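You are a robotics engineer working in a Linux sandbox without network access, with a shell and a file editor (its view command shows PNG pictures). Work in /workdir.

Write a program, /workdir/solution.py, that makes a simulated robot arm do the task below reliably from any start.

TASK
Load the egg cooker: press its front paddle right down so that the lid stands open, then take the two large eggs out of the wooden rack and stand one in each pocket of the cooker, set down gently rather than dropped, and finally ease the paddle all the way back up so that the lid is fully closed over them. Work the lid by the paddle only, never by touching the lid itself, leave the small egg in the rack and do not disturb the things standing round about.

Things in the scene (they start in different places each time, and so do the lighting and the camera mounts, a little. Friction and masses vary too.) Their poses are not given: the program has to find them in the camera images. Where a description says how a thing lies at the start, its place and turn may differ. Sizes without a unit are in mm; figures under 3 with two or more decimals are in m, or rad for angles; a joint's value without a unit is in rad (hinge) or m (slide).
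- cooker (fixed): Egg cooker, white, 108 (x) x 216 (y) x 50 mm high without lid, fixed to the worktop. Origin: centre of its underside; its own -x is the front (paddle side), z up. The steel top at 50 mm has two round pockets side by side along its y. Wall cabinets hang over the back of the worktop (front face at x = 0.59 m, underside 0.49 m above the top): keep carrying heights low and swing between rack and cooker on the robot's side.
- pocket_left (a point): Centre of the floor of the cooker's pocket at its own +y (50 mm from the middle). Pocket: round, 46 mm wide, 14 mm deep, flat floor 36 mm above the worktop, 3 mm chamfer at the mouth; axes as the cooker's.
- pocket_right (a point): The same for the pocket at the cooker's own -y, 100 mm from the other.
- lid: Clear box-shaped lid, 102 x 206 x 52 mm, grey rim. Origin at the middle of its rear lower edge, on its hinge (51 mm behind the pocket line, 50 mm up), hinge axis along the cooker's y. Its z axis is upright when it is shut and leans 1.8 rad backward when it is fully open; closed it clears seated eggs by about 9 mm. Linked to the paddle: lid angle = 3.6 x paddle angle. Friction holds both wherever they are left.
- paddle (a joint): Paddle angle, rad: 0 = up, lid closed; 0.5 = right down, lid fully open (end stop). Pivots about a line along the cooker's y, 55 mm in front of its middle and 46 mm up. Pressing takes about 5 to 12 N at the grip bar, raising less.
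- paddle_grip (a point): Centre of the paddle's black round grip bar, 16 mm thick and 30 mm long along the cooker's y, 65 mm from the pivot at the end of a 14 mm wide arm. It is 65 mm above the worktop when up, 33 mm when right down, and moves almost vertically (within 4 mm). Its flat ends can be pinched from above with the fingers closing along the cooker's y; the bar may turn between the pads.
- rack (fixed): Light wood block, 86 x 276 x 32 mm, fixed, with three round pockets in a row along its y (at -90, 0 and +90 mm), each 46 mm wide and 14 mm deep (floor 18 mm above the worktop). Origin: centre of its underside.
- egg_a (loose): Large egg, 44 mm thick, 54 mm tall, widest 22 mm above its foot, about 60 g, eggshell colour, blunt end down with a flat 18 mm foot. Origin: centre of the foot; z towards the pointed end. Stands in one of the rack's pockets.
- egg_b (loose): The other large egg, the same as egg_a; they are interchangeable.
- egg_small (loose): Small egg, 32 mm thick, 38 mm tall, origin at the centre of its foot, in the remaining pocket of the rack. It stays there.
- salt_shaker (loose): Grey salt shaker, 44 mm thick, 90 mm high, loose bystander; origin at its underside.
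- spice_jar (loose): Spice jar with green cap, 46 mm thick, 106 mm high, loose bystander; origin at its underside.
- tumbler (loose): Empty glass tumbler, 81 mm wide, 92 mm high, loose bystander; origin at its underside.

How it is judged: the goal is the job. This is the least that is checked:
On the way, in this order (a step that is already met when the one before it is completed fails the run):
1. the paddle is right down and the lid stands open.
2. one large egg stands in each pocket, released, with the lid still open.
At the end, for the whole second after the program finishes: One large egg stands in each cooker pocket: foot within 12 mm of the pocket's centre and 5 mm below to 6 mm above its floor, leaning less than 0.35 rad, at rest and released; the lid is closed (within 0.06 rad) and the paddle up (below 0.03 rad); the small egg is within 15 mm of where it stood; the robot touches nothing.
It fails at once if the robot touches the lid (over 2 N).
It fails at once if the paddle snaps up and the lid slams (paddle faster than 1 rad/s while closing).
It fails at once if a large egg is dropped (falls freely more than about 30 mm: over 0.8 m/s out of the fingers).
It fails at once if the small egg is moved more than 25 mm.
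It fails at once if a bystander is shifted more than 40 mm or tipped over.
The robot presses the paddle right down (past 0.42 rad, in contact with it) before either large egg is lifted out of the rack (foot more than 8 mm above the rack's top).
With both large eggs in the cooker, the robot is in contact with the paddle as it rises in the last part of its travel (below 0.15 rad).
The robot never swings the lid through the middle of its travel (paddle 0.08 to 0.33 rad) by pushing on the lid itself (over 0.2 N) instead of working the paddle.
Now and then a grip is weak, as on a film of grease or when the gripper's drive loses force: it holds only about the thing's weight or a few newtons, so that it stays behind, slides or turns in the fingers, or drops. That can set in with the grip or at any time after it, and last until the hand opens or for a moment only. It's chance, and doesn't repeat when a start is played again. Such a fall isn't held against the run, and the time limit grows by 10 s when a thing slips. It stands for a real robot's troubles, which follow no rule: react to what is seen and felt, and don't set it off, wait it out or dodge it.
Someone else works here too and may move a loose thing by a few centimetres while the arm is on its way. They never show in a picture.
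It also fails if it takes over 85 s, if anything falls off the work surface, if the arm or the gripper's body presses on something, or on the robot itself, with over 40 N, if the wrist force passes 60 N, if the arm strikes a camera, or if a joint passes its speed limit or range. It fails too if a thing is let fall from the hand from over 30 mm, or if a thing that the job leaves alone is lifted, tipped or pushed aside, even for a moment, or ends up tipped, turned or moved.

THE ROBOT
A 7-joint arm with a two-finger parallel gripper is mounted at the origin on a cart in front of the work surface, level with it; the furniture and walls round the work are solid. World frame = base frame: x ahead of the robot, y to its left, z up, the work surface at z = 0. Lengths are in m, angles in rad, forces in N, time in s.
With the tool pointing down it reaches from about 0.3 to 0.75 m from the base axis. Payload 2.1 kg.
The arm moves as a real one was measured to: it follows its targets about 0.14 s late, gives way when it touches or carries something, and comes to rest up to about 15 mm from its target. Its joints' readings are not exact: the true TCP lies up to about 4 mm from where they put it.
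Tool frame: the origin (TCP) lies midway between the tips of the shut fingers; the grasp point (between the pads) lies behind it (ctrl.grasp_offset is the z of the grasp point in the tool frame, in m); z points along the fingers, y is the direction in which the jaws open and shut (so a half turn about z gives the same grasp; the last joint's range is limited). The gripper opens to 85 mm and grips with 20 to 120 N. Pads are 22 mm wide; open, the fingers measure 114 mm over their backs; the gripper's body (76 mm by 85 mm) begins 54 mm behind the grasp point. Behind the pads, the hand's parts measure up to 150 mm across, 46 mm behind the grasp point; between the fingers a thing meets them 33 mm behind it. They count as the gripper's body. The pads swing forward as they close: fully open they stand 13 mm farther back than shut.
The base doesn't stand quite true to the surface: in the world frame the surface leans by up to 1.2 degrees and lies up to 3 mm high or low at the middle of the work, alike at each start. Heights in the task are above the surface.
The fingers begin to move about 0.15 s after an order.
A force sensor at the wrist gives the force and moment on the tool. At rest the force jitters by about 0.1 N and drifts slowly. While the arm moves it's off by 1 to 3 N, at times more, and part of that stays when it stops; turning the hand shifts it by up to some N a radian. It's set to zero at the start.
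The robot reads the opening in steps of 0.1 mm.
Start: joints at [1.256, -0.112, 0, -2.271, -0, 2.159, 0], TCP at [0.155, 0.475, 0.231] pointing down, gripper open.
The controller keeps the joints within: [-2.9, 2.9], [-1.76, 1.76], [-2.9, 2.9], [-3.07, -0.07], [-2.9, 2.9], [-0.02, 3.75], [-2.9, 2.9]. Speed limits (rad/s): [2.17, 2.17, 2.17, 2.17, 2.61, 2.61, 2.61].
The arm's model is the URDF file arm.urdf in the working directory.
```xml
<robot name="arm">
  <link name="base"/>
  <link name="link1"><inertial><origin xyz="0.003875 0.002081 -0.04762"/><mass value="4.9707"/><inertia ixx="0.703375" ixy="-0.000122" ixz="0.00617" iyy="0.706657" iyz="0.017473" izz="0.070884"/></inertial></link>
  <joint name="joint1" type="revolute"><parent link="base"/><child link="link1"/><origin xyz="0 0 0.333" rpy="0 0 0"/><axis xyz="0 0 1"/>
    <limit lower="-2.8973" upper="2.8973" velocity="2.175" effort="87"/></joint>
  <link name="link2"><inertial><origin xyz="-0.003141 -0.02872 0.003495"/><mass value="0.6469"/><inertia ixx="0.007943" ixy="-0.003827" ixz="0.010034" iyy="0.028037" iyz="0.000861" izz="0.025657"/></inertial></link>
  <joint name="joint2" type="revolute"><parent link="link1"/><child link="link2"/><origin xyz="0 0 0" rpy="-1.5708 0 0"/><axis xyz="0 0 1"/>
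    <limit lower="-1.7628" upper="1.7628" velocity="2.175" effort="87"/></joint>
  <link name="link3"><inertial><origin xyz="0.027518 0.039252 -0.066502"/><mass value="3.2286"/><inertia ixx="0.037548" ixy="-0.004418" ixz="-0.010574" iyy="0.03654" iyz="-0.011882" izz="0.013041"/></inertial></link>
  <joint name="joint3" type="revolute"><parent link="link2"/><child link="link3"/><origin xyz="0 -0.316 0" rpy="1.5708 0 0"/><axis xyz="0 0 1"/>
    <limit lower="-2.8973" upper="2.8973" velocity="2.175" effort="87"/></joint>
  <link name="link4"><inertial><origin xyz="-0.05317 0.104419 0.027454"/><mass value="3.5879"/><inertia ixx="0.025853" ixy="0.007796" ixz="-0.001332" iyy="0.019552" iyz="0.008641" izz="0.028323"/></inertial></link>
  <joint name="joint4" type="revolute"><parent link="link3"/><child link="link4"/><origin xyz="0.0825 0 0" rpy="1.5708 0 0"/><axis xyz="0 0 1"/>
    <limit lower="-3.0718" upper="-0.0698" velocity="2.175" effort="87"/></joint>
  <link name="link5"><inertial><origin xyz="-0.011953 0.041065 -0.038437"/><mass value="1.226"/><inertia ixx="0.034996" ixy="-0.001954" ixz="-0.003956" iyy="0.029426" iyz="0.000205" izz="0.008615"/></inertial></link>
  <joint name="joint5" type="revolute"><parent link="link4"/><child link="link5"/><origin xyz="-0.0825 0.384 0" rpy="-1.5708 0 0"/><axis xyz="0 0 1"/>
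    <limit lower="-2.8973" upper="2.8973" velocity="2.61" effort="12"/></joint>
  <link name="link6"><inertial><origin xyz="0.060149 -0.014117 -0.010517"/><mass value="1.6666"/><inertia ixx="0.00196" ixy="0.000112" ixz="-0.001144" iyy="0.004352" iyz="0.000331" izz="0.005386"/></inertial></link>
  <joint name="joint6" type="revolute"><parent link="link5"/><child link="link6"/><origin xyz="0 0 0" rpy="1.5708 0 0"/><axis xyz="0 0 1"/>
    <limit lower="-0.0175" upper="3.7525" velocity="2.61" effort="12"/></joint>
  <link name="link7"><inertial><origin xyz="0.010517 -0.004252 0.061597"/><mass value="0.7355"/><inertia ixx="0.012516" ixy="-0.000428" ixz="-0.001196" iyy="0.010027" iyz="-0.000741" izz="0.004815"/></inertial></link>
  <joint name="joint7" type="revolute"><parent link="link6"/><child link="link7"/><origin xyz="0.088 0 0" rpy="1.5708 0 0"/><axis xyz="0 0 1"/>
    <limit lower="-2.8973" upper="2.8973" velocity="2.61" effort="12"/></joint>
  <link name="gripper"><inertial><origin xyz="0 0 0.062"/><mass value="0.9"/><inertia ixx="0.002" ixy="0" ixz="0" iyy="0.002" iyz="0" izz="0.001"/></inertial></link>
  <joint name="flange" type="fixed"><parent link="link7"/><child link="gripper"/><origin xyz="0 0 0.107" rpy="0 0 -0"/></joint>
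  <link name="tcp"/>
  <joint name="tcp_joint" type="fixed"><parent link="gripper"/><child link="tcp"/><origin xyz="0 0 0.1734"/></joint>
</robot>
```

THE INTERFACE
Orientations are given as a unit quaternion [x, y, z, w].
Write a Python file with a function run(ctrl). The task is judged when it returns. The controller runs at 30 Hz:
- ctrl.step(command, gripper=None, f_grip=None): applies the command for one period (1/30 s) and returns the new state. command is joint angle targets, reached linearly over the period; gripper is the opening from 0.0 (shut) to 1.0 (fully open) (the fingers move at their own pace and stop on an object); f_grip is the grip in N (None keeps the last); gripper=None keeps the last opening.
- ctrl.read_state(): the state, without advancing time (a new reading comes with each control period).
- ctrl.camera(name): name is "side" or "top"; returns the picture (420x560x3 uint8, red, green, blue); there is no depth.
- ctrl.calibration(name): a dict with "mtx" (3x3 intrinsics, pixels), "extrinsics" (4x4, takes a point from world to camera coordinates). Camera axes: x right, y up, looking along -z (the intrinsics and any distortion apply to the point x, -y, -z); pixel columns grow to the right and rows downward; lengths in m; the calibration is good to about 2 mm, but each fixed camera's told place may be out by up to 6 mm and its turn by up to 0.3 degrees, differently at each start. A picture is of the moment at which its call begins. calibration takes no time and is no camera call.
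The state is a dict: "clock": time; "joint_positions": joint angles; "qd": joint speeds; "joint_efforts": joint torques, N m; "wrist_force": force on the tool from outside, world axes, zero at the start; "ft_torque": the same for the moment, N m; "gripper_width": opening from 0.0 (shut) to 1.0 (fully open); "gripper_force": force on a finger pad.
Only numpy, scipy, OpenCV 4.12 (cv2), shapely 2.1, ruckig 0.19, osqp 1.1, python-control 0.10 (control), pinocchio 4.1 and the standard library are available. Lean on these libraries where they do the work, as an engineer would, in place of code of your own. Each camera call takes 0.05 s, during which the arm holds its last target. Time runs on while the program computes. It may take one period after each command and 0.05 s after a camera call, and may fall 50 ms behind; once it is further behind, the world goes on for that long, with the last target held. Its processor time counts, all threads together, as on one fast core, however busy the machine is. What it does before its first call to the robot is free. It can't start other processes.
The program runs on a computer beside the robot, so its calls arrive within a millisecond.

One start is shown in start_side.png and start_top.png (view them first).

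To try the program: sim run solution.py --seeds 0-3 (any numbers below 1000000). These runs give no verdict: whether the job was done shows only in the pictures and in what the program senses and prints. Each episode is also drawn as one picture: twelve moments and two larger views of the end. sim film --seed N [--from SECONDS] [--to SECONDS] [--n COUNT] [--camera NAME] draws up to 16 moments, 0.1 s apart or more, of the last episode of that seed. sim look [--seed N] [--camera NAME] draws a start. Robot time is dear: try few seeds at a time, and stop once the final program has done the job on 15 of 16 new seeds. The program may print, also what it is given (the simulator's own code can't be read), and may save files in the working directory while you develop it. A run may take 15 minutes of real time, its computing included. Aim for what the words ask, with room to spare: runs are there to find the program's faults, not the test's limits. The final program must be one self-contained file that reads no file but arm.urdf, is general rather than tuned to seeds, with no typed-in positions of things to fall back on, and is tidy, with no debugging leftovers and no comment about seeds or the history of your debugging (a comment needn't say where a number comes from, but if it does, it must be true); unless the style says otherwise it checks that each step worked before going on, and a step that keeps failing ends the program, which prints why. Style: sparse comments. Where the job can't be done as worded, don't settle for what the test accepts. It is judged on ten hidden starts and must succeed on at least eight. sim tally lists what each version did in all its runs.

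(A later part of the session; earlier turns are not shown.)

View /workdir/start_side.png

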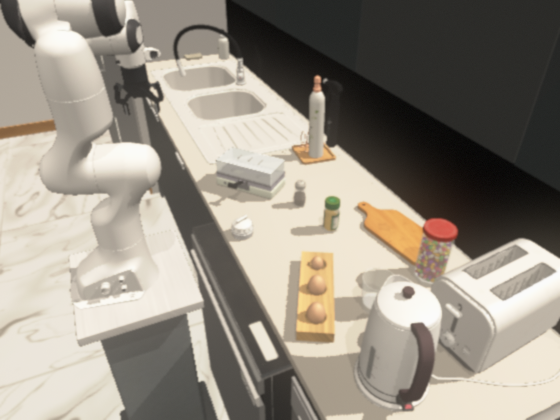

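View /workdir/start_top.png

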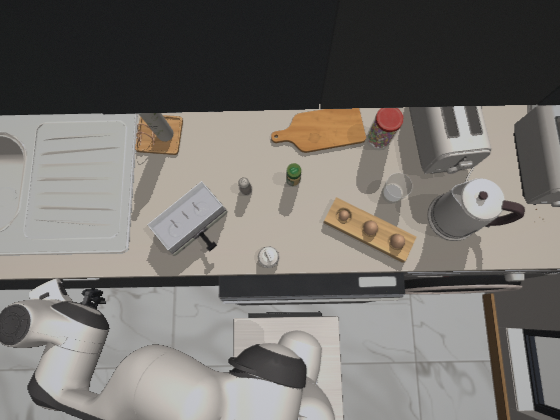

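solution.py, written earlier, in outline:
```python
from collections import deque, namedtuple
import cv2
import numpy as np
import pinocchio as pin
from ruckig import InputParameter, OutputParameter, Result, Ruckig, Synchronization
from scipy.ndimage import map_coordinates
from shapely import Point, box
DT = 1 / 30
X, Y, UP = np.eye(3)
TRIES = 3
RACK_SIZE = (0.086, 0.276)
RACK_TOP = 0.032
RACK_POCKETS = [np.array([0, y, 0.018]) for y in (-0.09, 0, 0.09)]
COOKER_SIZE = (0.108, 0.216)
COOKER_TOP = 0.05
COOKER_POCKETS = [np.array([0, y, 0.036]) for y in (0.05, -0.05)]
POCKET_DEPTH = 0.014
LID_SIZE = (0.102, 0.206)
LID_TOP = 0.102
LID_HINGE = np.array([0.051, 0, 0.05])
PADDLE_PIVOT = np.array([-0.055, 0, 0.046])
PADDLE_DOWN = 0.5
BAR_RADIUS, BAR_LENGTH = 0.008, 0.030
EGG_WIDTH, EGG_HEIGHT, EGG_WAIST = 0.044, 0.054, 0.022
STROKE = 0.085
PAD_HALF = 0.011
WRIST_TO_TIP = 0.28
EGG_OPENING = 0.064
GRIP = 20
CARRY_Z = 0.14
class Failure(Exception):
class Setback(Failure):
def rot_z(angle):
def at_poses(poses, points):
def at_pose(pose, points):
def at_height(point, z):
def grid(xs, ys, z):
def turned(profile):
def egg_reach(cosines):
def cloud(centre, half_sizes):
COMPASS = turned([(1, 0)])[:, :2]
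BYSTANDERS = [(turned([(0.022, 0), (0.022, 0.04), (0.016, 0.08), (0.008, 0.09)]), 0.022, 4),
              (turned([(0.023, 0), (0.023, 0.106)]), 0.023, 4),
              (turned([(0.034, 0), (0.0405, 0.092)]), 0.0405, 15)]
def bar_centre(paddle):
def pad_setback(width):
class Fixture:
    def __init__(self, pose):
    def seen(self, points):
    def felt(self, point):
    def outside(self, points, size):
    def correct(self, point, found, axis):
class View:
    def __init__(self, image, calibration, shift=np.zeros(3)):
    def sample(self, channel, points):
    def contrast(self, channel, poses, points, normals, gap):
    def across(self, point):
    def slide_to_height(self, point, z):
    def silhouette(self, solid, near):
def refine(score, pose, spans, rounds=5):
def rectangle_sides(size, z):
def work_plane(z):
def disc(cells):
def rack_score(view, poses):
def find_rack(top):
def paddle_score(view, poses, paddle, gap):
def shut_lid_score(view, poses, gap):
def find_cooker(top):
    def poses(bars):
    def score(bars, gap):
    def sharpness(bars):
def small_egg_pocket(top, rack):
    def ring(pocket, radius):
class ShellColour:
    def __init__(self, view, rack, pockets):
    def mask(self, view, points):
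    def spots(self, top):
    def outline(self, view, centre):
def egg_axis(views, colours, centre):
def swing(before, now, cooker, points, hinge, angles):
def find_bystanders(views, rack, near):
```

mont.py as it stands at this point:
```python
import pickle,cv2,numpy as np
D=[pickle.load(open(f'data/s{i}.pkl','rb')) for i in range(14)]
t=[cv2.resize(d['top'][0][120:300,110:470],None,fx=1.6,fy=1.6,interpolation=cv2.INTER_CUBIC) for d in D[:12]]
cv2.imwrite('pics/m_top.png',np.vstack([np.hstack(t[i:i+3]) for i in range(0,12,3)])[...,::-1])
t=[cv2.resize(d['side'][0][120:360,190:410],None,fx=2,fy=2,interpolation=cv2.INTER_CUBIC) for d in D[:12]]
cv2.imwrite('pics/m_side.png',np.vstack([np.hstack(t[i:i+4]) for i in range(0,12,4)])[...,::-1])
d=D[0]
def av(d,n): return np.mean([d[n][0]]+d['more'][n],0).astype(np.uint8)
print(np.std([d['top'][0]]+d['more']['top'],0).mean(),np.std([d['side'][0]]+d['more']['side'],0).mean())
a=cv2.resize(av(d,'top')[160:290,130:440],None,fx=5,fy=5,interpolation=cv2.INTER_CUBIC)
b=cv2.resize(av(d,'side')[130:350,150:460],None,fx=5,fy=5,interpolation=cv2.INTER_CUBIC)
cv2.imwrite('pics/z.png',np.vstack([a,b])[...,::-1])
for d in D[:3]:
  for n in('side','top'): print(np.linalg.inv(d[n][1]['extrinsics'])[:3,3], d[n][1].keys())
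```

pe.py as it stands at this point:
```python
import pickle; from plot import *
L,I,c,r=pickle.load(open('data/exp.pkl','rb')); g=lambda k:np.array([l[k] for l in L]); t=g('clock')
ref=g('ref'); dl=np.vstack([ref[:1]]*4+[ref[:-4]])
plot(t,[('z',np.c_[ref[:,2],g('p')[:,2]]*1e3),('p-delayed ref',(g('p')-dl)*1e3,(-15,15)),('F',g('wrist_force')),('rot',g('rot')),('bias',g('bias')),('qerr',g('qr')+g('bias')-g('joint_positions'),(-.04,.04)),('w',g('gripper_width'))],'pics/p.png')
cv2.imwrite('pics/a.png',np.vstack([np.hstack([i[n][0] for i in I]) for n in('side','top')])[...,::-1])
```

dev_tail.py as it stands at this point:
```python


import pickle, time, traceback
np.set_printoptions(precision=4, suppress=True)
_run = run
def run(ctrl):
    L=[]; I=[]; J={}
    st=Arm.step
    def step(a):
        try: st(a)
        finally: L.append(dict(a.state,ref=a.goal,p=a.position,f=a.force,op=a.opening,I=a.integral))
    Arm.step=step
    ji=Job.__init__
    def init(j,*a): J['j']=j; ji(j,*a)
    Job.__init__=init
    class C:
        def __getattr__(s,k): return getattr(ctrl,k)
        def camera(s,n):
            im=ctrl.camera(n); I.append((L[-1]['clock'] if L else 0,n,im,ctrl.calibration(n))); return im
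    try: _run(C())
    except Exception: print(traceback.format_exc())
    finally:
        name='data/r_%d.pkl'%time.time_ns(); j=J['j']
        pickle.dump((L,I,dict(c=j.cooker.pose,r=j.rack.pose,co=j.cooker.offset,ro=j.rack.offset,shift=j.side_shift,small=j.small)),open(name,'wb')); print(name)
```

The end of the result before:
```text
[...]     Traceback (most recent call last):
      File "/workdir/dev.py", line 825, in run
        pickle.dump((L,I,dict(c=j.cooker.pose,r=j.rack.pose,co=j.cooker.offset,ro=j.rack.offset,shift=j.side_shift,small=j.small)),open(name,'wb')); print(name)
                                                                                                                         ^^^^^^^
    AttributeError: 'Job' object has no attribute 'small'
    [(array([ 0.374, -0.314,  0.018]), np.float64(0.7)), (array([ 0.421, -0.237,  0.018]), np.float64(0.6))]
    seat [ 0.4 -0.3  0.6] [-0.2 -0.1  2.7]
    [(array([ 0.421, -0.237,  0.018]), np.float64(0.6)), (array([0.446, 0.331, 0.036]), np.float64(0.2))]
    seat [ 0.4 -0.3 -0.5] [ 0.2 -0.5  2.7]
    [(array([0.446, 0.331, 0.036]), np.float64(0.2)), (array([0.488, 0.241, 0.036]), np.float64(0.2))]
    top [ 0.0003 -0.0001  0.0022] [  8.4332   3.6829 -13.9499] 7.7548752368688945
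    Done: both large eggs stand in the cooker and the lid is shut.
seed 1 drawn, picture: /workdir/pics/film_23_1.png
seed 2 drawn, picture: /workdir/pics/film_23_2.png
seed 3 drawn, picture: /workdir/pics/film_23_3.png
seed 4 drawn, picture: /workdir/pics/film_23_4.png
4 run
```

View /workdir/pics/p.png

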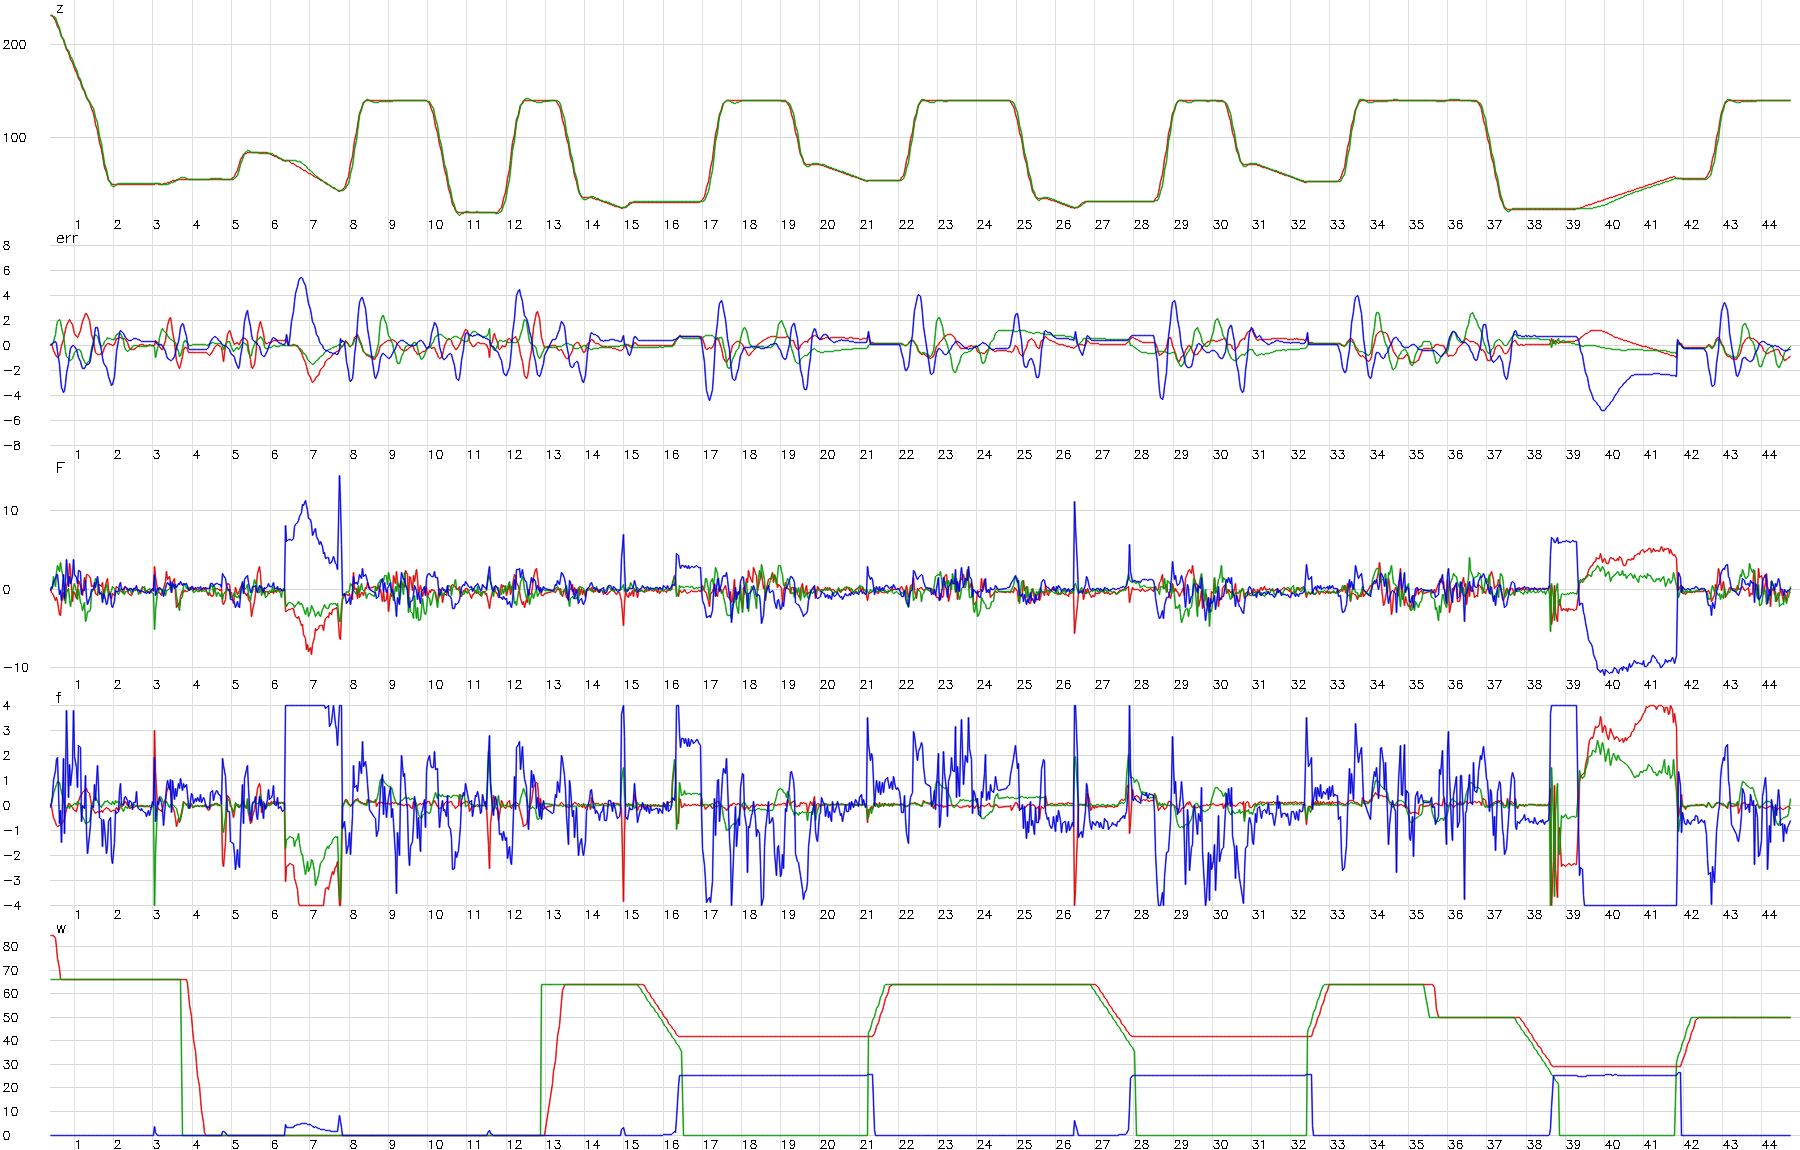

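```bash
cd /workdir; sed -i 's/,small=j.small//' dev_tail.py; cat > off.py <<'E'
import pickle,types; from solution import *
import solution
np.set_printoptions(precision=2,suppress=True,linewidth=220)
class C:
    def __init__(s,d): s.d=d
    def camera(s,n): return s.d[n][0]
    def calibration(s,n): return s.d[n][1]
def job(d): return Job(C(d),types.SimpleNamespace(goal=np.zeros(3),turn=(0,0)))
def load(n):
    L,I,M=pickle.load(open(f'data/run{n}.pkl','rb')); D=[dict(top=a[2:],side=b[2:],t=a[0]) for a,b in zip(I[::2],I[1::2])]; return L,D,M,job(D[0])
def views(j,d): j.ctrl=C(d); return j.look()
E
cat > t5.py <<'E'
from off import *
J=[job(pickle.load(open(f'data/s{i}.pkl','rb'))) for i in range(14)]
for cap,w in((1,.5),(.08,.5),(.06,.5),(.08,.35),(.06,.35),(.045,.35)):
    ShellColour.mask=lambda s,v,p:np.uint8((v.sample(v.pink,p)>max(np.mean(s.pink),s.pink[1]-cap))&(v.sample(v.warm,p)>np.dot([1-w,w],s.warm)))
    print(cap,w,*[np.array([np.arccos(e.axis[2]) for e in j.find_eggs(j.first_views)]) for j in J])
T=[]
ShellColour.mask=lambda s,v,p:np.uint8((v.sample(v.pink,p)>np.mean(s.pink))&(v.sample(v.warm,p)>np.mean(s.warm)))
for j in J:
    print(*[np.array([c.pink,c.warm]).ravel() for c in j.colours])
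    for e in j.find_eggs(j.first_views):
        for v,c in zip(j.first_views,j.colours):
            s=np.linspace(-.045,.045,91);ce=e.foot+.022*UP;T.append(c.mask(v,ce+grid(s,s,0)[...,:2]@v.across(ce))*255)
cv2.imwrite('pics/a.png',np.vstack([np.hstack(T[i:i+8]) for i in range(0,56,8)]))
E
python t5.py
```

View /workdir/pics/a.png

```text
1 0.5 [0.5 0.3] [0.1 0.2] [0.2 0.2] [0.2 0.1] [0.7 0.6] [0.6 0.6] [2.  0.4] [0.2 0.3] [0.8 0.7 1.3] [] [0.3 0.3] [0.4 0.5] [0.2 0.2] [0.2 0.2]
0.08 0.5 [0.5 0.3] [0.5 0.4] [0.3 0.2] [0.3 0.3] [0.8 0.6] [0.7] [2.  0.4] [0.3 0.5] [] [] [0.3 0.2] [0.6 0.5] [0.2 0.2] [0.3 0.1]
0.06 0.5 [0.5 0.3] [0.6 0.6] [0.3 0.2] [0.4 0.4] [] [] [0.8 0.4] [0.4 0.5] [] [] [0.5 0.7] [0.6 0.5] [0.2 0.2] [0.3 0.3]
0.08 0.35 [0.5 0.3] [0.5 0.4] [0.3 0.2] [0.3 0.3] [0.8 0.6] [0.7] [2.  0.4] [0.3 0.4] [] [] [0.3 0.2] [0.6 0.5] [0.2 0.2] [0.3 0.1]
0.06 0.35 [0.5 0.3] [0.6 0.6] [0.3 0.2] [0.4 0.4] [] [] [0.8 0.4] [0.4 0.5] [] [] [0.5 0.7] [0.6 0.5] [0.2 0.2] [0.3 0.3]
0.045 0.35 [0.6 0.4] [0.2 0.5] [0.4 0.3] [0.4 0.6] [] [] [0.5] [0.4 0.6] [] [] [0.7 0.8] [0.1 0.3] [0.2 0.3] [0.5 0.3]
[-0.03  0.    0.04  0.19] [-0.16 -0.01  0.04  0.22]
[-0.12 -0.01  0.07  0.21] [-0.29 -0.03  0.07  0.26]
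[-0.1   0.    0.05  0.2 ] [-0.25 -0.02  0.04  0.22]
[-0.08  0.02  0.03  0.18] [-0.23 -0.01  0.04  0.23]
[-0.2  -0.    0.02  0.19] [-0.22 -0.02  0.05  0.23]
[-0.2   0.01  0.04  0.21] [-0.26 -0.01  0.05  0.27]
[-0.11  0.01  0.02  0.16] [-0.15  0.01  0.03  0.22]
[-0.1   0.01  0.04  0.19] [-0.22 -0.02  0.03  0.21]
[-0.21 -0.    0.05  0.23] [-0.23 -0.03  0.08  0.26]
[-0.06  0.    0.04  0.19] [-0.11 -0.    0.04  0.21]
[-0.09  0.02  0.06  0.19] [-0.22 -0.05  0.08  0.23]
[-0.06  0.02  0.04  0.19] [-0.2   0.    0.05  0.21]
[-0.07  0.01  0.03  0.18] [-0.13 -0.02  0.04  0.23]
[-0.1  -0.    0.03  0.17] [-0.19 -0.01  0.03  0.22]
Traceback (most recent call last):
  File "/workdir/t5.py", line 13, in <module>
    cv2.imwrite('pics/a.png',np.vstack([np.hstack(T[i:i+8]) for i in range(0,56,8)]))
                             ~~~~~~~~~^^^^^^^^^^^^^^^^^^^^^^^^^^^^^^^^^^^^^^^^^^^^^^
ValueError: all the input array dimensions except for the concatenation axis must match exactly, but along dimension 1, the array at index 0 has size 728 and the array at index 6 has size 546
```

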